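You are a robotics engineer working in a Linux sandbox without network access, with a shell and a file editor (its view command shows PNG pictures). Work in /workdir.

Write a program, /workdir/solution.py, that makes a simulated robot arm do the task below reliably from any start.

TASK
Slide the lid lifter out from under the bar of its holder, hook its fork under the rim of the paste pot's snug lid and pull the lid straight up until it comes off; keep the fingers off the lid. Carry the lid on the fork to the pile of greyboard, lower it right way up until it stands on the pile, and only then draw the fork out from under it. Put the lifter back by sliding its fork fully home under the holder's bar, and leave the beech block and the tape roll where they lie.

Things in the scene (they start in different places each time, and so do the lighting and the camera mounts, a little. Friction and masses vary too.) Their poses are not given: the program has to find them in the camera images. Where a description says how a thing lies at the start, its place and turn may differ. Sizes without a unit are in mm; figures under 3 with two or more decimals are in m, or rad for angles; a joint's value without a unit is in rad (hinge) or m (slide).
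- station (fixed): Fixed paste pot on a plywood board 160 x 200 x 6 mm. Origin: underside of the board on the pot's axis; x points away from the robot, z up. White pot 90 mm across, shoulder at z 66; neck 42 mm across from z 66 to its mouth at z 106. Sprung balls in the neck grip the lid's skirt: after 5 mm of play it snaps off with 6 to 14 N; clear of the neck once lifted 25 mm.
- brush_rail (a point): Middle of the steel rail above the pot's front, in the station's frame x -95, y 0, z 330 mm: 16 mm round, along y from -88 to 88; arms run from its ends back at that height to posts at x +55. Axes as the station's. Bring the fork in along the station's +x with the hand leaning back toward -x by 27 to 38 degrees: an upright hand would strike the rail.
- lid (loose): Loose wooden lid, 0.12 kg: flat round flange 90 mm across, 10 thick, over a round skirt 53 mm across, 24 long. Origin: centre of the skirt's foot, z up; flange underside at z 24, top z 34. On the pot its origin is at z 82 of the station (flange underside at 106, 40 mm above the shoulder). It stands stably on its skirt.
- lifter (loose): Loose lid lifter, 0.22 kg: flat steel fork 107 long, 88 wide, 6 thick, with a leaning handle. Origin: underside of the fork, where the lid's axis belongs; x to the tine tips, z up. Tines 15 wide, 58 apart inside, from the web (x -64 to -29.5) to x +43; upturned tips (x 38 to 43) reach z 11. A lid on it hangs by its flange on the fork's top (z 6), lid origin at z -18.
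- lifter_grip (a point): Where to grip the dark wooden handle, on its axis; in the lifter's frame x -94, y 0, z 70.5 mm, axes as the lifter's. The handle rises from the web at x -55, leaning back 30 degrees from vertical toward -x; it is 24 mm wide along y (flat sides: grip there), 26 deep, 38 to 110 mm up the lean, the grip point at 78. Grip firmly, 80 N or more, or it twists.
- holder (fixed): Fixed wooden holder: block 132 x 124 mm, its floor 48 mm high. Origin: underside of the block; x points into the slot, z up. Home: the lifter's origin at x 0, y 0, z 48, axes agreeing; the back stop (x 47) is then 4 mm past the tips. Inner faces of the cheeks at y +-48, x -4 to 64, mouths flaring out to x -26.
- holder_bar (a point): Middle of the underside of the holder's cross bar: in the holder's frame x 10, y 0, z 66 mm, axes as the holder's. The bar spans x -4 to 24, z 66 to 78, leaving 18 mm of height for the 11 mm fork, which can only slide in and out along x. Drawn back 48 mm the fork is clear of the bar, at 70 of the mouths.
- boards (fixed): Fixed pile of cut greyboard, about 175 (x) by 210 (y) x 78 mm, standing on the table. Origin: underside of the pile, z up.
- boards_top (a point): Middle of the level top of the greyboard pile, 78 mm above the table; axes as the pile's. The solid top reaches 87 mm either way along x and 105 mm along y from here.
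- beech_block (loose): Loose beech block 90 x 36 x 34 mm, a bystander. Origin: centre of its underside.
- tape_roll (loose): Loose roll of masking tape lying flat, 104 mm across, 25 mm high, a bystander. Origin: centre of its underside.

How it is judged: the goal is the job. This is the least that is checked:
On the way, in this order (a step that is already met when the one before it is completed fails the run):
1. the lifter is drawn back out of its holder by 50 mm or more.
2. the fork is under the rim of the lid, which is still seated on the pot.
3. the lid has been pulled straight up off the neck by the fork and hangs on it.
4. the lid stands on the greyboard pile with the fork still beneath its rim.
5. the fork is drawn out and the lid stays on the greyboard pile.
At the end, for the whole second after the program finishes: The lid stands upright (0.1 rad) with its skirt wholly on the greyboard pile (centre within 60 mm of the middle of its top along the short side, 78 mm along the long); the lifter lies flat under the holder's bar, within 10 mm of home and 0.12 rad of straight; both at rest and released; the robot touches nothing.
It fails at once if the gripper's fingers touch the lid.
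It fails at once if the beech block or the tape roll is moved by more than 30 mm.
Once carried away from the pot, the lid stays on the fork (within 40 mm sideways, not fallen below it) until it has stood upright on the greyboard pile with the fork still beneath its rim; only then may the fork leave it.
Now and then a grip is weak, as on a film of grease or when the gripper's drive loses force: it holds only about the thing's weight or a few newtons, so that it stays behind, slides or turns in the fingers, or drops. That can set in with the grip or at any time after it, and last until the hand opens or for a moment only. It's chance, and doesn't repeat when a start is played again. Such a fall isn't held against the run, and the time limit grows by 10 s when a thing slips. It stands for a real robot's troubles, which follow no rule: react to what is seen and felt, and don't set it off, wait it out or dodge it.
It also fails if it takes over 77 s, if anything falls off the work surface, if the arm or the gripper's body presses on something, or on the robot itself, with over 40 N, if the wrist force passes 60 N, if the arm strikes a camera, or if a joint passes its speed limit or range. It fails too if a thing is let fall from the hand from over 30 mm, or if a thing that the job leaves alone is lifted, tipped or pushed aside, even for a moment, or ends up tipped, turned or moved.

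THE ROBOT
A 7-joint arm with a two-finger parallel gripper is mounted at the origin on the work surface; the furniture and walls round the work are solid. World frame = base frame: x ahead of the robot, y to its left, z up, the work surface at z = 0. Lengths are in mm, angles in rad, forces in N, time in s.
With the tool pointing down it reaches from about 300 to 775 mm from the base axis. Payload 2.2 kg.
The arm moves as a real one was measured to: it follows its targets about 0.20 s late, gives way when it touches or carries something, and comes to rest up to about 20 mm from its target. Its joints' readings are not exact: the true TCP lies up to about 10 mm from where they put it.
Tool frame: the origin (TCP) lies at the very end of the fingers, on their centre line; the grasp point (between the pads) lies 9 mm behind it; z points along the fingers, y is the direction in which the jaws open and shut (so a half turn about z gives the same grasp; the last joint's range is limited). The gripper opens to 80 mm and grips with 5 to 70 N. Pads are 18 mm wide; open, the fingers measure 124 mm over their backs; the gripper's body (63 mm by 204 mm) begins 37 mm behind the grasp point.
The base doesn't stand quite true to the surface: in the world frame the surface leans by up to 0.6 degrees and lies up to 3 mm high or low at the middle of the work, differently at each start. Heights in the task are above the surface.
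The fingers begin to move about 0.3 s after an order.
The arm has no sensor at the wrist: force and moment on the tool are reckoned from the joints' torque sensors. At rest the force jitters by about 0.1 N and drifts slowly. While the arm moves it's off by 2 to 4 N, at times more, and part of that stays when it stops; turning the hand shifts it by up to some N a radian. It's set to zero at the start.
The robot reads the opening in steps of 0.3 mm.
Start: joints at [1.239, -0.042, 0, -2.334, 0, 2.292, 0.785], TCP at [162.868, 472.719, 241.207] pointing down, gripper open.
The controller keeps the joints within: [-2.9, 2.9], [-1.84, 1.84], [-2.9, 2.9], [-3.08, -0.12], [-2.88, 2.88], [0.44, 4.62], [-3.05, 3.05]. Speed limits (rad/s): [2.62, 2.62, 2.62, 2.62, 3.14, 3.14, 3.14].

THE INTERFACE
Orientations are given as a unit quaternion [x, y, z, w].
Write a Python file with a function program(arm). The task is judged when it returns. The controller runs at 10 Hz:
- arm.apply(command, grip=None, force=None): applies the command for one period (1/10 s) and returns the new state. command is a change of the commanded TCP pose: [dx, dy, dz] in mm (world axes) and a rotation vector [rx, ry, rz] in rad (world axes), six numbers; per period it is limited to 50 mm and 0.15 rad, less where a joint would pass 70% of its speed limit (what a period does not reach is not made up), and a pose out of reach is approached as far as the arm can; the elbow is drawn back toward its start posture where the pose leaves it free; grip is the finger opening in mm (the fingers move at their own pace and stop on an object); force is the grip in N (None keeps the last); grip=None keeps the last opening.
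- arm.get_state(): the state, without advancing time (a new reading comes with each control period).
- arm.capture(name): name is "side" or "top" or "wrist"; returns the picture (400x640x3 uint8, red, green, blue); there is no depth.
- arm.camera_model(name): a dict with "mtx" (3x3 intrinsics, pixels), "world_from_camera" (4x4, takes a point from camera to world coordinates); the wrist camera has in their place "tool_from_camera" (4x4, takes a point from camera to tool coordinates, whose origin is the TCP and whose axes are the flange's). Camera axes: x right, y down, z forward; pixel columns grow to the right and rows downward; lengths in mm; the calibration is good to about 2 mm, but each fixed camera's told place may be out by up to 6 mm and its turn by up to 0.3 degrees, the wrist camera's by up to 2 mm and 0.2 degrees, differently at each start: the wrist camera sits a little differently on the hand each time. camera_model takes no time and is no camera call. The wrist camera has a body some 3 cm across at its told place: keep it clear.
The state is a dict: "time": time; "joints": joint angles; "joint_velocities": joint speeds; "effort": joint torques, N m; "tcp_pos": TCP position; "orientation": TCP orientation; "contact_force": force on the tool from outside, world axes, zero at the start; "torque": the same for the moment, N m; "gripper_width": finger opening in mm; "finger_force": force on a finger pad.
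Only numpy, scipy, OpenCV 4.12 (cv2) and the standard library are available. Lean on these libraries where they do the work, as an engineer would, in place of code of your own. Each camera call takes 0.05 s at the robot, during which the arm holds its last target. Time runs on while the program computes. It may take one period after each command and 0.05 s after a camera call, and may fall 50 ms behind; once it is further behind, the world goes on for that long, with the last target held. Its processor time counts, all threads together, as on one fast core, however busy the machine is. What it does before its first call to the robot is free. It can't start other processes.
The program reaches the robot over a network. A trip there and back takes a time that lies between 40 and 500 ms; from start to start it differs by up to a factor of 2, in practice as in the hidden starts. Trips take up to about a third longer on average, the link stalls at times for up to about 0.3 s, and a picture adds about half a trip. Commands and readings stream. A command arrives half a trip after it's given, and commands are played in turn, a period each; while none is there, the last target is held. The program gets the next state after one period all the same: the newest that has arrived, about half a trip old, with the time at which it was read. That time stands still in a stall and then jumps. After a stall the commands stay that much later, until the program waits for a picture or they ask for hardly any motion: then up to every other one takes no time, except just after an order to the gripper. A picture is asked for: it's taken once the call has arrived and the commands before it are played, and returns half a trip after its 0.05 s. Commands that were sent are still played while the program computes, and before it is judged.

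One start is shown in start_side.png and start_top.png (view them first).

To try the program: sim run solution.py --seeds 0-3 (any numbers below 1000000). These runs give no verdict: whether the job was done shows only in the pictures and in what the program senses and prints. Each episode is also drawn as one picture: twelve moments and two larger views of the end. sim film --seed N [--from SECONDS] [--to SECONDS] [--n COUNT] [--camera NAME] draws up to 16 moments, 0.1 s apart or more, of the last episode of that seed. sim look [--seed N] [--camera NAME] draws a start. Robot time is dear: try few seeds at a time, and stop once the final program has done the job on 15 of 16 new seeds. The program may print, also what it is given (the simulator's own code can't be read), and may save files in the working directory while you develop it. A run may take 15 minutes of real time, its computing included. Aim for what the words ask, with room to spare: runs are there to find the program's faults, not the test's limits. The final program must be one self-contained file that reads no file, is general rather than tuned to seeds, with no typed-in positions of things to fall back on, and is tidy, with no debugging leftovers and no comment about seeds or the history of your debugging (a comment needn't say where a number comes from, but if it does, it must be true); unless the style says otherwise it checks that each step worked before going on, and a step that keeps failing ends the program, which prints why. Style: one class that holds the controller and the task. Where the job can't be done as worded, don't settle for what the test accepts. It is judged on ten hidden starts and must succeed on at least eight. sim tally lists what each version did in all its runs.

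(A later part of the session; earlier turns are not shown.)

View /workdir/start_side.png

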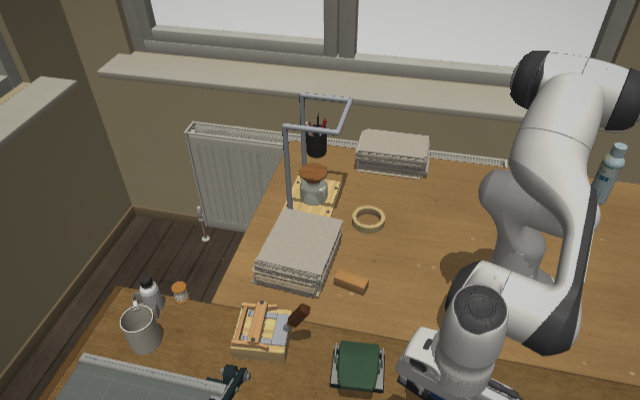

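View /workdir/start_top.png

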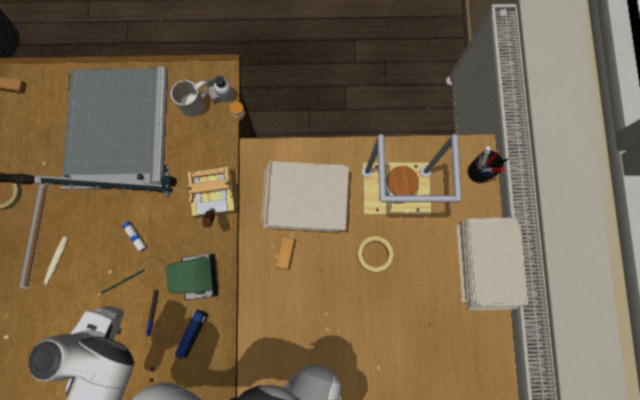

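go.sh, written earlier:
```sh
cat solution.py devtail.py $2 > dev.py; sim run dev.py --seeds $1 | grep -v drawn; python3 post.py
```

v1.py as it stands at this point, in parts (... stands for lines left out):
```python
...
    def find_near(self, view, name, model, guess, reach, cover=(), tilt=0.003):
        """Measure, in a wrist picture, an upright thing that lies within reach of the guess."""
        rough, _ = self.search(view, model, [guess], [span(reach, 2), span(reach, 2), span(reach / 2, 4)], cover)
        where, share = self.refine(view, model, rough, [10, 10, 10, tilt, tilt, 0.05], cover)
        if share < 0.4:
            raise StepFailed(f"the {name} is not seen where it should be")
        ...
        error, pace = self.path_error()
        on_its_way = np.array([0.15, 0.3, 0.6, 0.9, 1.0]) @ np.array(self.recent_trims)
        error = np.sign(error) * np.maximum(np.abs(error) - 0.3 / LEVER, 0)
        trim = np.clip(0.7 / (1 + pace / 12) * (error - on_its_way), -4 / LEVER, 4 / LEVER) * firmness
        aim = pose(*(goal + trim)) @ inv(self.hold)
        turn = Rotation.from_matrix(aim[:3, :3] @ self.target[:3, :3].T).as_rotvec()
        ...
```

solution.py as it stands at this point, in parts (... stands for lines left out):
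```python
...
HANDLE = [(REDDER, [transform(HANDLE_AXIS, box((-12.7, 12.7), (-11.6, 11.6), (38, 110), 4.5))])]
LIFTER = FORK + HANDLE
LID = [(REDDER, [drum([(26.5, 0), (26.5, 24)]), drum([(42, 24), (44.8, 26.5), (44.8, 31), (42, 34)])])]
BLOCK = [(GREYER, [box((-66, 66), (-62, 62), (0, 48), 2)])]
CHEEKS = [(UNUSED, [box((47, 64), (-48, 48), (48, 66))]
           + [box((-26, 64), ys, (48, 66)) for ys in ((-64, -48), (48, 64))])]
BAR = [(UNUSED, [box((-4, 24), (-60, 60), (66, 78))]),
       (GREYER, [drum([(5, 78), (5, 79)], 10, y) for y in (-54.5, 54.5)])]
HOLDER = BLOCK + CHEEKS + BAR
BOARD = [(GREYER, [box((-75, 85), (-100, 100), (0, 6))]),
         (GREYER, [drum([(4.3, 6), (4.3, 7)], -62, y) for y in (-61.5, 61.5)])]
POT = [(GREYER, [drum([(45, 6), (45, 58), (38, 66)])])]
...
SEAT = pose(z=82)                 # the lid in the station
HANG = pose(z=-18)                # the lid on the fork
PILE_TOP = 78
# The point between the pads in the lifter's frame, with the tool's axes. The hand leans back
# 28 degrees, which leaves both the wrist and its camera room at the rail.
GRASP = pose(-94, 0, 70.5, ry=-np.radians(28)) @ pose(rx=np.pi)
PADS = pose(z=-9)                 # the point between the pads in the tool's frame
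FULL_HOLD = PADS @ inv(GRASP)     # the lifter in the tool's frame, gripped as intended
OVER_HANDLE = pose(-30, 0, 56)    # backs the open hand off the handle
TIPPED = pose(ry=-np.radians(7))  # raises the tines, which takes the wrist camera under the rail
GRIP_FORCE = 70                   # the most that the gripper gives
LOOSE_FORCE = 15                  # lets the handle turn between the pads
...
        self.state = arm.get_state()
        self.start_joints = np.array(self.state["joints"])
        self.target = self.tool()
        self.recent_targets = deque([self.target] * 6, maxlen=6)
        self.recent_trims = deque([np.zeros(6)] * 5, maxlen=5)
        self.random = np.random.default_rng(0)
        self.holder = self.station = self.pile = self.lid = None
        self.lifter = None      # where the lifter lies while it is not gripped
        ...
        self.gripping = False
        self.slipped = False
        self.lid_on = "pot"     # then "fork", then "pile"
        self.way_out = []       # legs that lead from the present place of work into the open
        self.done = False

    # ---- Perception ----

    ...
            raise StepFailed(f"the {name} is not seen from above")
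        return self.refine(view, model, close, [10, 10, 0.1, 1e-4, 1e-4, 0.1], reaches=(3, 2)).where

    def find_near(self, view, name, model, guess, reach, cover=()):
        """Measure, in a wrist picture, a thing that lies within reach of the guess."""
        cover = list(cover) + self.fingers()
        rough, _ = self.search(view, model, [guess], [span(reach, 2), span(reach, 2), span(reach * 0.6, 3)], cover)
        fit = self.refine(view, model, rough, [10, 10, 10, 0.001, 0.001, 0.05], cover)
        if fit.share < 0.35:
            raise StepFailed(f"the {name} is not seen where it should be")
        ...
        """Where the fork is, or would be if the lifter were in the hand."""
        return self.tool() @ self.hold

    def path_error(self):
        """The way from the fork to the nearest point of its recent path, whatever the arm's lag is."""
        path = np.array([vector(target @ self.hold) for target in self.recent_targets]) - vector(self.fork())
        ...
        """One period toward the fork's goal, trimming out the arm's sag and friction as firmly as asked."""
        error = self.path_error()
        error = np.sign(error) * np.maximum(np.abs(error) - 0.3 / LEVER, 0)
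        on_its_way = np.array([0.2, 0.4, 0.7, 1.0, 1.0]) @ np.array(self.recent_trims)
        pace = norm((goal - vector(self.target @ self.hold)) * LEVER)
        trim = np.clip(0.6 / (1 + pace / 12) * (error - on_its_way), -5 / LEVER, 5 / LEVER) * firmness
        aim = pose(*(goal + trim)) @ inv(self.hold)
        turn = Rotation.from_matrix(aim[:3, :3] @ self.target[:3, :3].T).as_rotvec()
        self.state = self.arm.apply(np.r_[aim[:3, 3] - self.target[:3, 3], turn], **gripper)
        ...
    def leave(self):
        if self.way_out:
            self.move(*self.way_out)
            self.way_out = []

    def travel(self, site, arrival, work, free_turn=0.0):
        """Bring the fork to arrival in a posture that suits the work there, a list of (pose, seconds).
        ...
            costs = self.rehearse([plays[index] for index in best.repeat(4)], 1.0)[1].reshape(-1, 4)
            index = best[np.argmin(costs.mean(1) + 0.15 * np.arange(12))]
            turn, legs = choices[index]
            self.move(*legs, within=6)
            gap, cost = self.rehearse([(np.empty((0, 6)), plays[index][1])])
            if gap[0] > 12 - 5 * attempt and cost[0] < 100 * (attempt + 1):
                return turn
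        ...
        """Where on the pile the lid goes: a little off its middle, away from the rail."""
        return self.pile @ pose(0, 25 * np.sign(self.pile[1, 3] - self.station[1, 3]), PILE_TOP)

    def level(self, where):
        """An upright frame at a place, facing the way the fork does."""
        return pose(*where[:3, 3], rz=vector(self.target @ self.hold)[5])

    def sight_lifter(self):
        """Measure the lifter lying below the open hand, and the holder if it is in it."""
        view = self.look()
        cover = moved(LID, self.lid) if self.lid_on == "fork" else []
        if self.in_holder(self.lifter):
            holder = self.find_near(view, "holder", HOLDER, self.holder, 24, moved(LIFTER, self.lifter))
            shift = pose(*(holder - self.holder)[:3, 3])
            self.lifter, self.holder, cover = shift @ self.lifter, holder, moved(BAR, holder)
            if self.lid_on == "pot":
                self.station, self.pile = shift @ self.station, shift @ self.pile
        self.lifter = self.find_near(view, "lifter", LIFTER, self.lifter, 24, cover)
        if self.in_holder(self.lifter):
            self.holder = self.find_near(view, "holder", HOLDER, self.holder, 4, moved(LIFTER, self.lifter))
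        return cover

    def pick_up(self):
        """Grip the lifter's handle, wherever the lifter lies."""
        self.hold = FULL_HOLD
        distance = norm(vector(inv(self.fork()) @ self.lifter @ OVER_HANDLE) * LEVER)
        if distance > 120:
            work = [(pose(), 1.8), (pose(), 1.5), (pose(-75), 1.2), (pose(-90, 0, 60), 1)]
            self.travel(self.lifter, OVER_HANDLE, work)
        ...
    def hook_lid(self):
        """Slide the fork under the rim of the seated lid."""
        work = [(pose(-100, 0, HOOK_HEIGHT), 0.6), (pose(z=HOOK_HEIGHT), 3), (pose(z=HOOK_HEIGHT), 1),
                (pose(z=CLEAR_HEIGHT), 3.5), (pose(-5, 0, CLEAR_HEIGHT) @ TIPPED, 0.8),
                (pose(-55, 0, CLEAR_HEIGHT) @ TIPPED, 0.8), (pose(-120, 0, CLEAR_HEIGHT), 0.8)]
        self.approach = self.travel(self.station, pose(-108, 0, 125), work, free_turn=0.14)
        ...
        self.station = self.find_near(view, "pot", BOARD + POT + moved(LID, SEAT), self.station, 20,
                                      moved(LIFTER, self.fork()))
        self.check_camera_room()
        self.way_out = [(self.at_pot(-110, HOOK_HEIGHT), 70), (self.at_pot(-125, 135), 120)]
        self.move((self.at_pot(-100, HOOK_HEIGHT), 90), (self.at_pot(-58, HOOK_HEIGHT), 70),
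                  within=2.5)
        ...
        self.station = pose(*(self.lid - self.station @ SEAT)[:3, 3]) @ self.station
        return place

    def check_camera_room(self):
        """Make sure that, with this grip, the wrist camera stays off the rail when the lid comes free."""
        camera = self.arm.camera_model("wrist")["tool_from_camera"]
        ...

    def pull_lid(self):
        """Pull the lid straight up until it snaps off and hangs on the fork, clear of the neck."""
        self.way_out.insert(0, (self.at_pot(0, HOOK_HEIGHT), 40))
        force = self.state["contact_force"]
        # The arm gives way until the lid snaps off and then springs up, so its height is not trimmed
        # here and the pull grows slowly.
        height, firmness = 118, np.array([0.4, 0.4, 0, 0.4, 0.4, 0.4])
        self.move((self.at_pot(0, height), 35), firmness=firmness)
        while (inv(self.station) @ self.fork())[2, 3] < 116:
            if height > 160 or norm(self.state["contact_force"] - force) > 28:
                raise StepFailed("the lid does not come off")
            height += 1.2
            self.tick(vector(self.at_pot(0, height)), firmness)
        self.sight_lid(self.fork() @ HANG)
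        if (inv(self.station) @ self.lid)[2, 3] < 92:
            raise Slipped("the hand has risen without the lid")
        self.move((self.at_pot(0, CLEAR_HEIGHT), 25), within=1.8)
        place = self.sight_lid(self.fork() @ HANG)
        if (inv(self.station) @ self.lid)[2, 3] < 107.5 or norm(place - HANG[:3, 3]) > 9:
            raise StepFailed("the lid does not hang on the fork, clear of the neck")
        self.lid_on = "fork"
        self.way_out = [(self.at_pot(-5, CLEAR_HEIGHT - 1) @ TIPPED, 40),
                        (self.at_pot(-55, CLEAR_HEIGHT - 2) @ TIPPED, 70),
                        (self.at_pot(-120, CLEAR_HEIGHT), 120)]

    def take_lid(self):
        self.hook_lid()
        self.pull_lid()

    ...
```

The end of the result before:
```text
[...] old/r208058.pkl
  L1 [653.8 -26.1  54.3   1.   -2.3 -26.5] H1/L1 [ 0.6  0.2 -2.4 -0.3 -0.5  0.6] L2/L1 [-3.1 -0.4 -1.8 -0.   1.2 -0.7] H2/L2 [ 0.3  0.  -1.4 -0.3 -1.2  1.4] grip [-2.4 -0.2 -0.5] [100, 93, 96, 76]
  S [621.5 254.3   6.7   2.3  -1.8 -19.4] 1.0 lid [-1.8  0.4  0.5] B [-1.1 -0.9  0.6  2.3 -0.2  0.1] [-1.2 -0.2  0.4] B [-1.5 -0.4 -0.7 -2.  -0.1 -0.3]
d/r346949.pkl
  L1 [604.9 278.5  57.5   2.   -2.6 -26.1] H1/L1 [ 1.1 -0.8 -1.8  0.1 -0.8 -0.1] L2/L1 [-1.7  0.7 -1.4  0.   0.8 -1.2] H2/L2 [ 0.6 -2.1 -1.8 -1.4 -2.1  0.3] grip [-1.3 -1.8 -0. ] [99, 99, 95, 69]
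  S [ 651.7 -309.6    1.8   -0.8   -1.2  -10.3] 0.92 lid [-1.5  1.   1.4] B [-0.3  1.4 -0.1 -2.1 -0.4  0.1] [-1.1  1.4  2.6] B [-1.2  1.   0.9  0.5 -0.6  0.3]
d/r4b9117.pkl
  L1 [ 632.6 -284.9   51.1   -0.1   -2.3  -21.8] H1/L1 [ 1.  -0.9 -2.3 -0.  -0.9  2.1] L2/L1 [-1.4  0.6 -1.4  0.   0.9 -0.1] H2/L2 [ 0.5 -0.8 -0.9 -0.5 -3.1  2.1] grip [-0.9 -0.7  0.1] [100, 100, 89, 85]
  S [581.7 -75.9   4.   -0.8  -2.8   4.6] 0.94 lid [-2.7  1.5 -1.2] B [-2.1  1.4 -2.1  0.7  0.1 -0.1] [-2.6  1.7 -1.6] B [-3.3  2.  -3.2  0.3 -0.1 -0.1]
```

```bash
cd /workdir; cat > ed.py <<'E'
s=open('solution.py').read()
def rep(a,b):
    global s
    assert s.count(a)>=1,a
    s=s.replace(a,b)
def block(a,b,new):
    global s
    i=s.index(a);j=s.index(b,i);s=s[:i]+new+s[j:]
def save(): open('solution.py','w').write(s)
E
python3 - <<'E'
exec(open('ed.py').read())
rep("(-62, 62), (0, 48), 2)","(-61.7, 61.7), (0, 48), 3)");rep("(-54.5, 54.5)","(-54, 54)")
rep("box((-75, 85), (-100","box((-74, 86), (-100");rep("-62, y","-61, y")
block("# The point between the pads in the lifter's frame","PADS = ",'''# The point between the pads in the lifter's frame, with the tool's axes. The lean and the small offset
# to the back of the handle share the room at the rail between the wrist and its camera.
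GRASP = pose(-94, 0, 70.5, ry=-np.radians(28.5)) @ pose(-2, rx=np.pi)
''')
rep("np.radians(7))  #","np.radians(8))  #")
rep("guess, reach, cover=()):","guess, reach, cover=(), tilt=0.004):")
rep("[10, 10, 10, 0.001, 0.001, 0.05]","[10, 10, 10, tilt, tilt, 0.05]")
rep('''"""Measure, in a wrist picture, a thing that lies within reach of the guess."""''','''"""Measure, in a wrist picture, a thing that lies within reach, and about tilt, of the guess."""''')
block("    def level(","    def pick_up(",'''    def level(self, where):
        """A frame at a place, turned as the fork is meant to be now."""
        return pose(*where[:3, 3], *vector(self.target @ self.hold)[3:])

    def sight_lifter(self):
        """Measure the lifter lying below the open hand, and the holder if it is in it; return what hides it."""
        view = self.look()
        if not self.in_holder(self.lifter):
            cover = moved(LID, self.lid) if self.lid_on == "fork" else []
            self.lifter = self.find_near(view, "lifter", LIFTER, self.lifter, 24, cover, tilt=0.01)
            return cover
        holder = self.find_near(view, "holder", HOLDER, self.holder, 24, moved(LIFTER, self.lifter))
        guess = holder @ inv(self.holder) @ self.lifter
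        self.lifter = self.find_near(view, "lifter", LIFTER, guess, 16, moved(BAR, holder), tilt=0.02)
        guess = pose(*holder[:3, 3], *vector(self.lifter)[3:5], vector(holder)[5])
        holder = self.find_near(view, "holder", HOLDER, guess, 4, moved(LIFTER, self.lifter), tilt=0.002)
        if self.lid_on == "pot":
            # The arm's readings shift and tilt the other fixtures much as they do the holder.
            error = (vector(holder) - vector(self.holder)) * [1, 1, 1, 1, 1, 0]
            self.station, self.pile = pose(*vector(self.station) + error), pose(*vector(self.pile) + error)
        self.holder = holder
        return moved(BAR, holder)

''')
block("        self.way_out = [(self.at_pot(-110","    def check_camera_room",'''        self.way_out = [(self.at_pot(-110, HOOK_HEIGHT), 70), (self.at_pot(-125, TRAVEL_HEIGHT), 120)]
        self.move((self.at_pot(-100, HOOK_HEIGHT), 90), (self.at_pot(-58, HOOK_HEIGHT), 70), within=3)
        self.sight_lid_on_pot()
        height = (inv(self.station) @ self.lid)[2, 3] + HOOK_HEIGHT - SEAT[2, 3]
        self.move((self.at_pot(-55, height), 55), (self.at_pot(0, height), 55), within=2, firmness=0.7)
        x, y, z = self.sight_lid_on_pot()
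        if abs(x) > 6 or abs(y) > 5 or abs(z + 3) > 8:
            raise StepFailed("the fork is not under the lid's rim")

    def sight_lid_on_pot(self):
        """Measure the lid and place the station by it, allowing for a lid that a failed pull left raised."""
        place = self.sight_lid(self.station @ SEAT)
        x, y, z = (inv(self.station @ SEAT) @ self.lid)[:3, 3]
        self.station = self.station @ pose(x, y, z if z < 8 else 0)
        return place

''')
block("        self.way_out.insert(0","    def take_lid",'''        self.way_out.insert(0, (self.at_pot(0, HOOK_HEIGHT), 40))
        # The arm gives way until the lid snaps off and then springs up, so its height is not trimmed
        # here and the pull grows slowly.
        height, firmness = 116, np.array([0.4, 0.4, 0, 0.4, 0.4, 0.4])
        self.move((self.at_pot(0, height), 35), firmness=firmness)
        while (inv(self.station) @ self.fork())[2, 3] < 116:
            if height > 160 or norm(self.load()) > 26:
                raise StepFailed("the lid does not come off")
            height += 1.3
            self.tick(vector(self.at_pot(0, height)), firmness)
        self.sight_lid(self.fork() @ HANG)
        if (inv(self.station) @ self.lid)[2, 3] < 92:
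            raise Slipped("the hand has risen without the lid")
        for lean in (0, 0.03, 0.06):
            self.move((self.at_pot(0, CLEAR_HEIGHT) @ pose(ry=-lean), 25), within=2)
            place = self.sight_lid(self.fork() @ HANG)
            if (inv(self.station) @ self.lid)[2, 3] > 108.5 and norm(place - HANG[:3, 3]) < 9:
                break
        else:
            raise StepFailed("the lid does not hang on the fork, clear of the neck")
        self.lid_on = "fork"
        self.way_out = [(self.at_pot(-55, CLEAR_HEIGHT - 1) @ TIPPED, 70), (self.at_pot(-120, CLEAR_HEIGHT), 120)]
        self.move((self.at_pot(-2, CLEAR_HEIGHT - 1) @ TIPPED, 40), within=5)

''')
rep("(pose(-5, 0, CLEAR_HEIGHT) @ TIPPED, 0.8)","(pose(-2, 0, CLEAR_HEIGHT) @ TIPPED, 1.3)")
rep("deque([self.target] * 6, maxlen=6)","deque([self.target] * 7, maxlen=7)")
rep("np.array([0.2, 0.4, 0.7, 1.0, 1.0])","np.array([0.3, 0.5, 0.8, 1.0, 1.0])")
rep("0.6 / (1 + pace / 12)","0.7 / (1 + pace / 12)")
rep('''        aim = pose(*(goal + trim))''','''        load = self.load()
        if norm(load) > 14:
            trim[:3] -= min(trim[:3] @ load, 0) * load / norm(load) ** 2  # no trimming into a contact
        aim = pose(*(goal + trim))''')
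rep('''    def path_error(self):''','''    def load(self):
        """The force on the tool beyond what it read when it was last in the open."""
        return self.state["contact_force"] - self.free_force

    def path_error(self):''')
rep('''        self.random =''','''        self.free_force = self.state["contact_force"]
        self.random =''')
block("    def move(","    def wait(",'''    def move(self, *legs, within=None, firmness=1.0):
        """Take the fork along legs, waiting whenever it strays; then give it a while to settle to within."""
        force_limit = max(24, norm(self.load()) + 4)

        def advance(goal):
            self.tick(goal, firmness)
            if norm(self.load()) > force_limit:
                raise StepFailed("the arm met something on its way")

        waits = 30
        for goal in self.path(self.target @ self.hold, legs):
            advance(goal)
            while norm(self.load()) < 14 and norm(self.path_error() * LEVER * firmness) > 20:
                waits -= 1
                if not waits:
                    raise StepFailed("the arm does not follow its path")
                advance(goal)
        for _ in range(11 if within else 0):
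            advance(goal)
            if norm((goal - vector(self.fork())) * LEVER) < within:
                break

''')
rep('''            self.move(*legs, within=6)
''','''            self.move(*legs, within=7)
            self.free_force = self.state["contact_force"]
''')
rep("self.way_out = []\n\n    def travel","self.way_out = []\n\n    def travel")
save()
E
mv d/r* old/; sh go.sh 3,6,7; for f in $(ls -t d/r*.txt|head -3); do echo $f; cat $f; done
```

```text
seed 3: ran (70.12 s, 2.6 s of it while the program computed)
  peaks (forces smoothed over 0.04 s; joint_speed as a share of its limit): {'wrist_N': 22.34, 'joint_speed': 0.71}
  printed:
    d/r3da18b
    stow_lifter: the fork has not gone into the holder; trying again.
    stow_lifter: the fork has not gone into the holder; trying again.
    Gave up at stow_lifter: the fork has not gone into the holder.
seed 6: ran (56.21 s, 3.26 s of it while the program computed)
  peaks (forces smoothed over 0.04 s; joint_speed as a share of its limit): {'wrist_N': 11.18, 'joint_speed': 0.53}
  printed:
    d/r0af4c2
    The lid stands on the pile and the lifter is home.
seed 7: ran (54.88 s, 2.55 s of it while the program computed)
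  peaks (forces smoothed over 0.04 s; joint_speed as a share of its limit): {'wrist_N': 9.54, 'joint_speed': 0.7}
  printed:
    d/rf31537
    The lid stands on the pile and the lifter is home.
3 run
d/r0af4c2 arm 42 (pull_lid sph 7 q5 -0.17) link7 15 cam 5.2 (pull_lid 28.0) max|q3| 2.37 limit 0.18
d/r3da18b arm 7 (hook_lid sph 3 q5 0.21) link7 9 cam 10.4 (pull_lid 31.9) max|q3| 2.75 limit 0.06
d/rf31537 arm 41 (pull_lid sph 7 q5 0.12) link7 16 cam 7.4 (pull_lid 26.2) max|q3| 2.59 limit 0.13
d/r3da18b.txt
  0.0 SURVEY
  0.2 PICK_UP
  0.2    rehearse 128 gap 27 cost 55
  8.2   moved err [-18.8 -6.3 3.3 | 0.002 -0.016 -0.008] F [-0.9 -3.5 -2.8] q [-0.24 -2.35 -0.    3.19]
  8.2    rehearse 1 gap 26 cost 10
  8.5    holder [638.2 -285.3 -0.1 | -0.001 -0.003 -0.202] d [10.2 6.2 -0.1 | -0.000 -0.003 0.025] q 0.84 in fork  
  8.5    lifter [637.1 -283.9 49.6 | -0.004 -0.020 -0.212] d [-1.2 1.2 1.7 | -0.001 -0.017 -0.010] q 1.00 in fork  
  8.5    holder [638.9 -285.1 0.6 | -0.004 -0.020 -0.190] d [0.6 0.4 0.7 | -0.000 -0.001 0.012] q 1.00 in fork  
 11.1   moved err [-0.8 0.6 1.4 | 0.004 0.001 -0.003] F [-1.1 -2.9 -1.1] q [-0.46 -2.75  0.05  3.26]
 12.4    hold [-3.8 -0.2 -2.9 | 0.001 -0.006 0.001] q 0.95
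 12.4 HOOK_LID
 14.4   moved err [19.6 2.8 -23.0 | 0.016 -0.018 -0.003] F [-0.6 -3.3 -4.2] q [-0.33 -2.29  0.3   3.3 ]
 14.4    rehearse 128 gap 36 cost 84
 21.8   moved err [-3.5 2.7 -2.8 | 0.004 0.027 0.016] F [ 0.3 -2.7 -2.1] q [-0.33 -0.54  0.76  3.1 ]
 21.8    rehearse 1 gap 36 cost 58
 22.2    hold [-3.6 -0.2 -3.4 | 0.001 -0.005 0.000] q 0.99
 22.2    pot [580.4 -76.5 2.6 | -0.009 -0.019 0.043] d [-1.3 -2.9 2.0 | -0.005 0.001 0.002] q 0.81 in fork  
 24.4   moved err [0.4 0.8 1.6 | 0.009 -0.010 0.003] F [-1.2 -0.9 -3. ] q [-0.34 -1.54  0.68  3.34]
 24.6    lid [577.3 -74.5 84.9 | -0.009 -0.020 0.048] d [-1.5 1.2 0.4 | 0.000 -0.000 0.005] q 1.00 in fork [55.0 3.1 -5.5 | -0.002 0.009 -0.130] z/st 82.4
 24.6    hold [-3.6 -0.2 -3.0 | -0.000 -0.011 -0.002] q 0.99
 26.6   moved err [0.0 0.0 -0.6 | -0.003 -0.008 -0.004] F [ 0.4 -1.6 -3.8] q [-0.3  -1.94  0.52  3.32]
 26.8    lid [576.5 -73.9 84.3 | -0.009 -0.021 0.041] d [-0.8 0.7 -0.6 | 0.001 -0.002 -0.003] q 1.00 in fork [-1.5 1.5 -3.6 | 0.004 0.004 -0.134] z/st 81.4
 26.8    hold [-4.4 0.1 -2.6 | 0.004 0.002 0.001] q 0.99
 26.8 PULL_LID
 28.1   moved err [-2.3 2.0 -6.9 | 0.013 0.005 0.002] F [  3.5  -3.8 -13.6] q [-0.2  -1.65  0.44  3.19]
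 28.9    lid [576.2 -73.4 107.1 | -0.019 -0.015 0.185] d [1.9 -0.6 6.0 | -0.002 -0.003 0.005] q 1.00 in fork [0.3 1.5 -16.9 | 0.003 0.002 0.007] z/st 104.8
 28.9    hold [-4.0 -0.1 -3.1 | 0.000 -0.001 -0.002] q 0.98
 30.6   moved err [-0.7 -1.1 -1.0 | -0.008 0.006 -0.002] F [ 0.8 -1.9 -3.7] q [-0.17 -1.35  0.38  3.14]
 30.8    lid [576.1 -72.8 112.0 | -0.019 -0.013 0.162] d [1.2 2.0 -1.2 | -0.000 -0.000 -0.013] q 1.00 in fork [1.1 1.7 -19.3 | 0.000 -0.000 -0.014] z/st 109.8
 30.8    hold [-4.2 -0.0 -3.0 | 0.001 -0.002 -0.004] q 0.96
 32.1   moved err [-1.2 0.4 -0.9 | 0.005 0.047 -0.007] F [ 0.3 -1.5 -5. ] q [-0.31 -1.55  0.33  3.33]
 32.1 STAND_LID
 33.9   moved err [21.6 0.1 1.3 | -0.007 -0.049 0.011] F [ 0.6 -1.9 -5. ] q [-0.4  -0.88  0.26  3.24]
 33.9    rehearse 128 gap 78 cost 65
 38.8   moved err [-5.2 2.9 0.8 | 0.018 0.012 -0.017] F [-0.6 -2.9 -5.1] q [-0.19  1.77 -0.39  2.89]
 38.8    rehearse 1 gap 135 cost 4
 39.2    lid [610.2 204.0 148.6 | 0.019 -0.012 -0.195] d [3.7 9.2 2.3 | 0.003 -0.001 -0.003] q 1.00 in fork [1.6 1.2 -19.2 | -0.015 -0.006 -0.012] z/st 148.1
 39.2    hold [-4.7 0.1 -2.2 | 0.003 0.003 -0.002] q 0.95
 41.7   moved err [-0.2 -0.0 2.6 | 0.000 -0.002 -0.001] F [-1.3 -2.1 -2.8] q [-0.41  2.16 -0.06  3.11]
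 42.0    lid [611.7 190.9 79.7 | 0.001 -0.029 -0.186] d [1.0 -0.2 -2.4 | 0.001 -0.000 -0.008] q 1.00 in fork [0.9 0.2 -10.5 | 0.001 0.000 -0.008] z/st 79.1
 42.0    hold [-4.2 -0.2 -2.9 | 0.001 0.001 -0.001] q 0.98
 42.8   moved err [-1.0 -0.6 1.4 | 0.000 -0.002 -0.001] F [-0.9 -2.5 -2.8] q [-0.42  2.18 -0.05  3.12]
 43.0    lid [611.7 191.1 80.4 | -0.000 -0.027 -0.185] d [0.9 0.7 2.7 | 0.001 -0.001 -0.005] q 1.00 in fork [0.5 0.9 -6.7 | 0.002 -0.001 -0.005] z/st 79.8
 43.0    hold [-4.1 -0.2 -3.0 | 0.001 -0.000 0.000] q 0.98
 45.4   moved err [4.5 -0.8 0.7 | -0.004 -0.010 -0.005] F [-0.7 -1.  -4.7] q [-0.42  1.98 -0.07  3.14]
 45.7    lid [611.0 192.8 80.3 | 0.000 -0.027 -0.175] d [-1.0 1.5 -0.0 | 0.001 0.000 0.010] q 1.00 in fork [52.8 1.7 -7.6 | 0.003 0.003 0.007] z/st 79.8
 45.7 STOW_LIFTER
 47.2   moved err [9.1 2.0 -12.2 | 0.017 -0.015 -0.003] F [ 0.6 -4.3 -4. ] q [-0.39  1.46 -0.1   3.07]
 47.2    rehearse 128 gap -10 cost 234
 52.2   moved err [-4.0 -1.2 3.9 | -0.017 -0.006 -0.008] F [-0.3 -1.7 -3.6] q [-0.19 -1.97  0.05  3.19]
 52.2    rehearse 1 gap -8 cost 184
 52.2    rehearse 320 gap 40 cost 147
 57.8   moved err [-1.2 0.1 -0.1 | 0.011 -0.016 -0.021] F [ 0.5 -2.7 -2.2] q [ 0.28 -0.2  -2.2   3.53]
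 57.8    rehearse 1 gap 40 cost 62
 58.0    hold [-3.6 -0.3 -3.4 | -0.001 -0.006 -0.000] q 0.97
 58.0    holder [630.5 -285.3 -2.7 | -0.004 -0.021 -0.175] d [-8.2 -1.7 -3.1 | -0.000 -0.000 0.015] q 0.83 in fork  
 60.6   moved err [4.8 -0.3 3.9 | 0.005 -0.015 0.006] F [-1.5 -2.8  3.3] q [ 0.43  0.02 -1.41  3.43]
 63.5   moved err [2.2 -2.2 8.9 | -0.009 -0.015 -0.006] F [-5.3 -1.2 13.7] q [ 0.49  0.37 -0.56  3.27]
 63.9    hold [-4.2 -0.1 -2.9 | 0.006 0.006 0.001] q 0.95
 63.9 !! stow_lifter StepFailed('the fork has not gone into the holder')
 63.9 STOW_LIFTER
 66.0   moved err [3.3 -2.3 8.2 | -0.005 -0.009 -0.004] F [-2.6 -3.7 17.2] q [ 0.48  0.41 -0.28  3.26]
 66.3    hold [-4.2 -0.2 -2.8 | 0.001 0.014 0.001] q 0.96
 66.3 !! stow_lifter StepFailed('the fork has not gone into the holder')
 66.3 STOW_LIFTER
 68.4   moved err [0.9 -1.1 8.0 | -0.003 -0.006 0.003] F [-0.4 -4.  15.5] q [ 0.48  0.44 -0.17  3.26]
 68.8    hold [-4.0 -0.2 -2.9 | -0.001 0.012 -0.001] q 0.90
 68.8 !! stow_lifter StepFailed('the fork has not gone into the holder')
 68.8 END False
d/r0af4c2.txt
  0.0 SURVEY
  0.3 PICK_UP
  0.3    rehearse 128 gap 335 cost 14
  6.8   moved err [-5.0 1.3 -4.2 | 0.003 0.017 -0.003] F [ 2.7 -4.3  1.4] q [ 0.14  0.27 -1.11  2.87]
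  6.8    rehearse 1 gap 335 cost 1
  7.0    holder [617.8 210.4 9.7 | -0.000 -0.004 -0.090] d [3.6 7.0 9.7 | -0.000 -0.004 0.016] q 0.86 in fork  
  7.0    lifter [617.1 210.1 58.8 | 0.010 -0.011 -0.104] d [-0.4 -0.3 1.1 | 0.011 -0.006 -0.015] q 1.00 in fork  
  7.0    holder [617.9 210.9 10.1 | 0.010 -0.011 -0.087] d [0.1 0.5 0.4 | -0.000 -0.001 0.003] q 0.95 in fork  
  9.5   moved err [-0.0 0.4 1.7 | 0.001 -0.001 -0.001] F [ 2.1 -6.3  3.3] q [ 0.32 -0.04 -1.29  2.95]
 10.8    hold [-1.8 0.5 0.8 | -0.005 -0.012 0.015] q 0.98
 10.8 HOOK_LID
 12.9   moved err [11.9 7.6 -32.5 | 0.024 0.013 -0.004] F [ 2.5 -4.5  0.4] q [ 0.12 -0.16 -1.32  2.96]
 12.9    rehearse 128 gap 42 cost 15
 17.5   moved err [4.2 2.3 4.9 | -0.007 -0.002 -0.004] F [ 2.4 -3.2  0.5] q [-0.52 -1.64 -0.41  2.91]
 17.5    rehearse 1 gap 42 cost 3
 17.9    hold [-1.8 0.3 0.8 | 0.001 -0.019 0.000] q 0.99
 17.9    pot [587.5 -346.7 6.3 | -0.005 -0.006 -0.053] d [-3.3 -9.7 -3.7 | -0.015 0.005 0.004] q 0.78 in fork  
 19.8   moved err [-1.1 0.3 1.0 | -0.006 -0.005 0.003] F [ 2.6 -5.3  2.3] q [-0.47 -2.06 -0.14  3.05]
 19.9    lid [587.3 -345.1 87.8 | -0.005 -0.006 -0.052] d [0.2 1.3 -0.6 | -0.001 -0.000 0.001] q 1.00 in fork [58.2 1.3 -4.6 | 0.004 0.004 -0.055] z/st 81.4
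 19.9    hold [-1.7 0.3 1.0 | 0.001 -0.022 0.001] q 1.00
 22.4   moved err [-1.2 -0.9 -0.2 | 0.003 -0.006 -0.006] F [ 0.9 -3.2  1.3] q [-0.51 -2.24 -0.13  3.03]
 22.7    lid [587.4 -344.5 87.4 | -0.006 -0.007 -0.045] d [0.1 0.6 -0.4 | -0.001 -0.001 0.009] q 1.00 in fork [0.5 1.2 -3.3 | -0.004 0.002 -0.043] z/st 81.6
 22.7    hold [-1.9 0.4 1.1 | 0.003 -0.018 0.001] q 1.00
 22.7 PULL_LID
 24.0   moved err [2.0 -0.5 -12.8 | 0.016 -0.007 0.000] F [ 2.6 -5.9 -4.6] q [-0.5  -2.16 -0.18  2.97]
 25.6    lid [588.3 -346.1 111.9 | -0.002 -0.004 0.009] d [0.8 -2.5 5.9 | -0.002 -0.001 0.002] q 1.00 in fork [-1.2 -1.1 -19.1 | 0.007 0.004 0.004] z/st 106.5
 25.6    hold [-1.9 0.3 1.1 | 0.001 -0.020 -0.000] q 0.99
 27.1   moved err [-0.9 -0.3 -1.2 | -0.006 0.001 -0.003] F [ 1.5 -5.1 -0.3] q [-0.47 -2.05 -0.26  2.93]
 27.2    lid [585.2 -345.8 115.2 | -0.011 -0.005 0.010] d [-1.1 -1.0 -1.0 | -0.000 -0.000 0.010] q 1.00 in fork [-0.9 -1.2 -19.1 | -0.001 -0.001 0.010] z/st 109.8
 27.2    hold [-1.9 0.3 1.2 | 0.002 -0.020 -0.000] q 0.98
 28.6   moved err [-1.2 0.2 -2.8 | 0.003 0.039 -0.001] F [ 2.5 -4.3 -1.1] q [-0.55 -2.03 -0.27  3.06]
 28.6 STAND_LID
 30.4   moved err [19.6 -1.1 7.6 | 0.008 -0.067 -0.001] F [ 2.5 -6.5 -0.8] q [-0.49 -1.65 -0.11  2.99]
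 30.4    rehearse 128 gap 116 cost 11
 34.4   moved err [-3.8 3.0 2.3 | 0.006 0.001 0.006] F [ 3.6 -1.9  0.3] q [-0.14 -0.63  0.67  2.89]
 34.4    rehearse 1 gap 116 cost 2
 34.6    lid [599.2 -32.4 155.9 | 0.014 -0.012 0.347] d [1.3 -2.8 -1.7 | -0.001 -0.002 -0.000] q 1.00 in fork [-0.9 -1.1 -19.0 | 0.002 -0.001 0.003] z/st 151.9
 34.6    hold [-2.0 0.3 1.2 | 0.002 -0.018 -0.001] q 0.98
 37.3   moved err [2.4 -1.1 3.6 | -0.003 -0.006 0.003] F [ 1.4 -3.2 -0.4] q [ 0.11 -0.27  1.34  2.91]
 37.5    lid [603.6 -33.2 84.9 | 0.004 -0.020 0.352] d [-2.2 -1.3 -8.1 | -0.003 0.002 0.006] q 1.00 in fork [-2.0 -1.7 -17.4 | -0.003 0.003 0.006] z/st 80.8
 37.5    hold [-2.1 0.4 1.1 | 0.002 -0.016 0.000] q 0.98
 38.6   moved err [-1.5 0.9 1.0 | -0.001 -0.001 0.004] F [ 0.7 -2.9  1.6] q [ 0.13 -0.16  1.38  2.92]
 38.8    lid [604.0 -33.1 85.6 | 0.005 -0.016 0.348] d [1.8 -0.9 3.2 | -0.004 0.002 0.003] q 1.00 in fork [0.6 -0.7 -7.1 | -0.004 0.003 0.003] z/st 81.5
 38.8    hold [-2.0 0.4 1.1 | 0.003 -0.017 0.001] q 0.99
 41.1   moved err [5.2 -0.0 -0.6 | -0.003 0.003 -0.004] F [ 1.3 -2.6 -0.6] q [ 0.04 -0.08  1.44  2.93]
 41.3    lid [602.6 -35.8 85.8 | 0.004 -0.016 0.342] d [-2.2 -2.1 0.3 | -0.001 -0.000 -0.006] q 1.00 in fork [51.0 -1.4 -5.0 | -0.004 -0.004 0.005] z/st 81.7
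 41.3 STOW_LIFTER
 42.8   moved err [10.0 -4.0 -12.2 | -0.013 -0.003 0.008] F [ 2.2 -3.4  0.6] q [-0.21 -0.07  1.19  2.88]
 42.8    rehearse 128 gap 160 cost 12
 46.4   moved err [-4.6 3.5 -0.9 | 0.016 0.019 0.012] F [ 0.9 -4.4  0.7] q [-0.29  1.43 -0.07  3.06]
 46.4    rehearse 1 gap 373 cost 3
 46.6    hold [-1.7 0.4 0.9 | 0.002 -0.018 0.001] q 1.00
 46.6    holder [619.6 208.0 7.6 | 0.010 -0.013 -0.085] d [1.9 -2.8 -2.6 | -0.000 -0.001 0.002] q 0.98 in fork  
 49.2   moved err [-0.2 -0.3 1.5 | -0.002 -0.003 -0.003] F [ 0.9 -3.9  1.2] q [-0.42  2.1  -0.26  3.27]
 52.1   moved err [-1.7 3.0 -1.2 | -0.001 -0.001 0.003] F [-7.2 -3.1  7.1] q [-0.46  2.36 -0.33  3.23]
 52.5    hold [-1.9 0.4 1.0 | -0.001 -0.021 0.004] q 0.97
 54.6   moved err [4.8 2.2 -3.3 | -0.004 -0.010 -0.000] F [ 1.1 -3.8  2.6] q [-0.33  2.02 -0.25  3.13]
 54.8    holder [614.8 207.5 5.7 | 0.009 -0.016 -0.087] d [-4.8 -0.8 -1.8 | -0.001 -0.003 -0.002] q 1.00 in fork  
 54.8    lifter [616.4 209.2 54.5 | 0.004 -0.002 -0.086] d [4.1 -0.2 1.9 | -0.002 0.011 0.002] q 1.00 in fork  
 54.8    holder [614.5 207.3 5.8 | 0.004 -0.002 -0.088] d [-0.2 -0.3 0.1 | -0.000 -0.001 -0.002] q 0.88 in fork  
 54.8 END True
d/rf31537.txt
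  0.0 SURVEY
  0.1 PICK_UP
  0.1    rehearse 128 gap 141 cost 23
  6.9   moved err [0.9 -4.1 2.7 | -0.006 0.003 0.006] F [-0.3 -2.7  2.3] q [-0.16 -1.38  0.62  3.22]
  6.9    rehearse 1 gap 141 cost 10
  7.1    holder [589.4 -22.1 3.5 | -0.000 -0.004 0.199] d [3.5 -0.8 3.5 | -0.000 -0.004 0.021] q 0.86 in fork  
  7.1    lifter [587.7 -21.6 54.7 | 0.004 -0.020 0.185] d [-1.4 0.8 3.2 | 0.002 -0.017 -0.014] q 1.00 in fork  
  7.1    holder [589.5 -22.1 4.8 | 0.004 -0.021 0.199] d [0.1 0.0 1.3 | -0.000 -0.001 0.000] q 0.94 in fork  
  9.7   moved err [-0.4 1.3 1.3 | 0.004 -0.002 -0.001] F [-2.4 -2.1  1.3] q [-0.37 -2.16  0.56  3.42]
 11.0    hold [0.7 -0.8 -0.3 | 0.003 -0.004 -0.011] q 0.94
 11.0 HOOK_LID
 13.1   moved err [17.9 3.5 -23.0 | 0.007 -0.035 0.011] F [-3.1 -3.  -0.1] q [-0.38 -1.5   0.53  3.45]
 13.1    rehearse 128 gap 42 cost 43
 17.9   moved err [-1.8 -3.5 1.6 | -0.017 0.001 -0.016] F [-3.3 -1.9 -1.3] q [-0.18 -1.36  0.29  3.19]
 17.9    rehearse 1 gap 42 cost 10
 18.1    hold [1.0 -0.9 -0.6 | 0.002 -0.009 -0.014] q 0.98
 18.1    pot [628.1 -286.7 4.9 | -0.001 -0.017 -0.129] d [3.0 0.6 0.1 | -0.006 0.003 0.006] q 0.83 in fork  
 20.0   moved err [-0.7 0.8 1.9 | 0.002 -0.015 -0.001] F [-3.1 -2.9 -1.3] q [-0.3  -2.26  0.34  3.27]
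 20.2    lid [624.5 -287.3 85.2 | -0.002 -0.018 -0.130] d [-2.1 -1.1 -1.7 | -0.000 -0.000 -0.001] q 1.00 in fork [56.0 -1.3 -5.8 | -0.001 0.012 0.062] z/st 80.3
 20.2    hold [1.1 -0.9 -0.7 | 0.001 -0.013 -0.013] q 0.99
 21.9   moved err [-1.6 0.5 -0.2 | -0.001 -0.005 0.004] F [-0.8 -2.8 -1.7] q [-0.36 -2.58  0.25  3.21]
 22.2    lid [624.6 -287.3 84.9 | -0.003 -0.018 -0.128] d [0.0 0.0 -0.3 | -0.002 -0.001 0.000] q 1.00 in fork [0.1 -0.0 -2.4 | -0.001 0.004 0.061] z/st 81.7
 22.2    hold [0.7 -0.8 -0.5 | 0.001 -0.005 -0.016] q 0.96
 22.2 PULL_LID
 23.6   moved err [3.1 -0.9 -13.8 | 0.007 -0.002 0.005] F [-3.3 -3.3 -6.5] q [-0.33 -2.53  0.07  3.14]
 25.6    lid [624.9 -287.7 110.9 | 0.004 -0.012 -0.178] d [2.0 -1.6 8.8 | -0.002 -0.002 0.008] q 1.00 in fork [-0.8 0.3 -19.0 | 0.010 0.010 0.011] z/st 107.9
 25.6    hold [0.3 -0.7 -0.2 | 0.005 -0.005 -0.013] q 0.99
 27.4   moved err [-3.2 -1.0 -1.9 | -0.008 0.004 -0.004] F [-1.6 -3.6 -3.1] q [-0.32 -2.3  -0.45  3.07]
 27.7    lid [622.8 -286.9 113.6 | -0.009 -0.013 -0.187] d [2.0 1.2 0.6 | -0.001 -0.001 0.008] q 1.00 in fork [-0.2 0.0 -18.7 | -0.003 0.000 0.007] z/st 110.7
 27.7    hold [0.3 -0.7 -0.2 | 0.005 -0.003 -0.013] q 0.99
 29.2   moved err [3.3 1.8 -1.9 | 0.011 0.021 -0.010] F [-1.7 -2.8 -2.6] q [-0.35 -2.44 -0.41  3.29]
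 29.2 STAND_LID
 31.0   moved err [19.6 -0.8 10.1 | -0.010 -0.060 0.008] F [-2.3 -3.7 -2.6] q [-0.24 -1.5  -0.08  3.24]
 31.0    rehearse 128 gap 160 cost 14
 35.7   moved err [0.2 -0.5 -4.1 | 0.001 0.004 -0.017] F [-2.4 -4.  -2.2] q [ 0.22  0.43 -0.91  2.61]
 35.7    rehearse 1 gap 364 cost 1
 35.9    lid [637.4 274.4 147.9 | 0.005 -0.020 -0.170] d [1.1 -3.5 2.1 | -0.002 -0.003 0.011] q 1.00 in fork [-2.5 -1.8 -18.9 | 0.006 0.008 0.012] z/st 146.2
 35.9    hold [0.3 -0.7 0.0 | 0.003 -0.004 -0.016] q 0.96
 38.5   moved err [0.5 -0.6 2.1 | -0.006 -0.008 0.008] F [-2.9 -3.4 -1.3] q [ 0.34 -0.02 -1.01  2.78]
 38.7    lid [636.7 275.8 88.7 | -0.001 -0.028 -0.148] d [-1.6 -2.6 2.8 | 0.004 0.000 0.007] q 1.00 in fork [-2.1 -2.9 -6.9 | 0.003 0.002 0.008] z/st 87.1
 38.7    hold [0.4 -0.8 -0.2 | 0.002 -0.003 -0.014] q 0.98
 40.9   moved err [5.9 0.0 -0.7 | -0.000 0.003 -0.003] F [-1.5 -3.3 -1.4] q [ 0.26 -0.15 -1.01  2.79]
 41.1    lid [634.5 279.2 88.4 | -0.001 -0.028 -0.137] d [-2.7 3.0 -0.2 | 0.001 -0.000 0.011] q 1.00 in fork [50.5 3.1 -5.5 | -0.002 -0.011 0.030] z/st 86.8
 41.1 STOW_LIFTER
 42.7   moved err [19.5 1.8 -38.8 | 0.015 0.001 0.006] F [-2.2 -4.2 -2.8] q [ 0.15 -0.15 -1.06  2.77]
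 42.7    rehearse 128 gap 138 cost 15
 46.0   moved err [2.2 6.1 -2.0 | -0.008 0.002 0.024] F [-2.3 -3.1 -1.6] q [-0.3  -1.11 -0.68  3.21]
 46.0    rehearse 1 gap 138 cost 7
 46.4    hold [1.0 -0.9 -0.8 | 0.002 -0.007 -0.014] q 1.00
 46.4    holder [591.0 -23.7 6.7 | 0.004 -0.023 0.195] d [1.2 -1.8 1.9 | -0.000 -0.002 -0.005] q 0.94 in fork  
 48.8   moved err [-0.5 -0.2 0.7 | -0.001 0.003 0.002] F [-1.6 -2.3  0.2] q [-0.3  -2.03  0.08  3.48]
 50.7   moved err [-0.3 0.0 1.5 | -0.001 -0.010 -0.001] F [-2.7 -2.7 -0.9] q [-0.4  -2.15  0.52  3.45]
 51.0    hold [0.3 -0.7 -0.1 | 0.004 -0.004 -0.014] q 0.98
 53.1   moved err [5.6 -2.1 1.1 | 0.006 -0.016 0.006] F [-1.6 -2.9  0.4] q [-0.25 -1.52  0.59  3.29]
 53.3    holder [585.3 -23.3 3.2 | 0.003 -0.024 0.199] d [-5.6 1.4 -3.3 | -0.002 -0.001 0.004] q 0.99 in fork  
 53.3    lifter [586.8 -24.3 52.0 | -0.004 -0.014 0.196] d [2.5 -1.3 1.2 | -0.004 0.019 -0.005] q 0.99 in fork  
 53.3    holder [585.2 -23.7 2.5 | -0.004 -0.015 0.196] d [-0.1 -0.3 -0.7 | -0.000 -0.001 -0.003] q 0.97 in fork  
 53.3 END True
```

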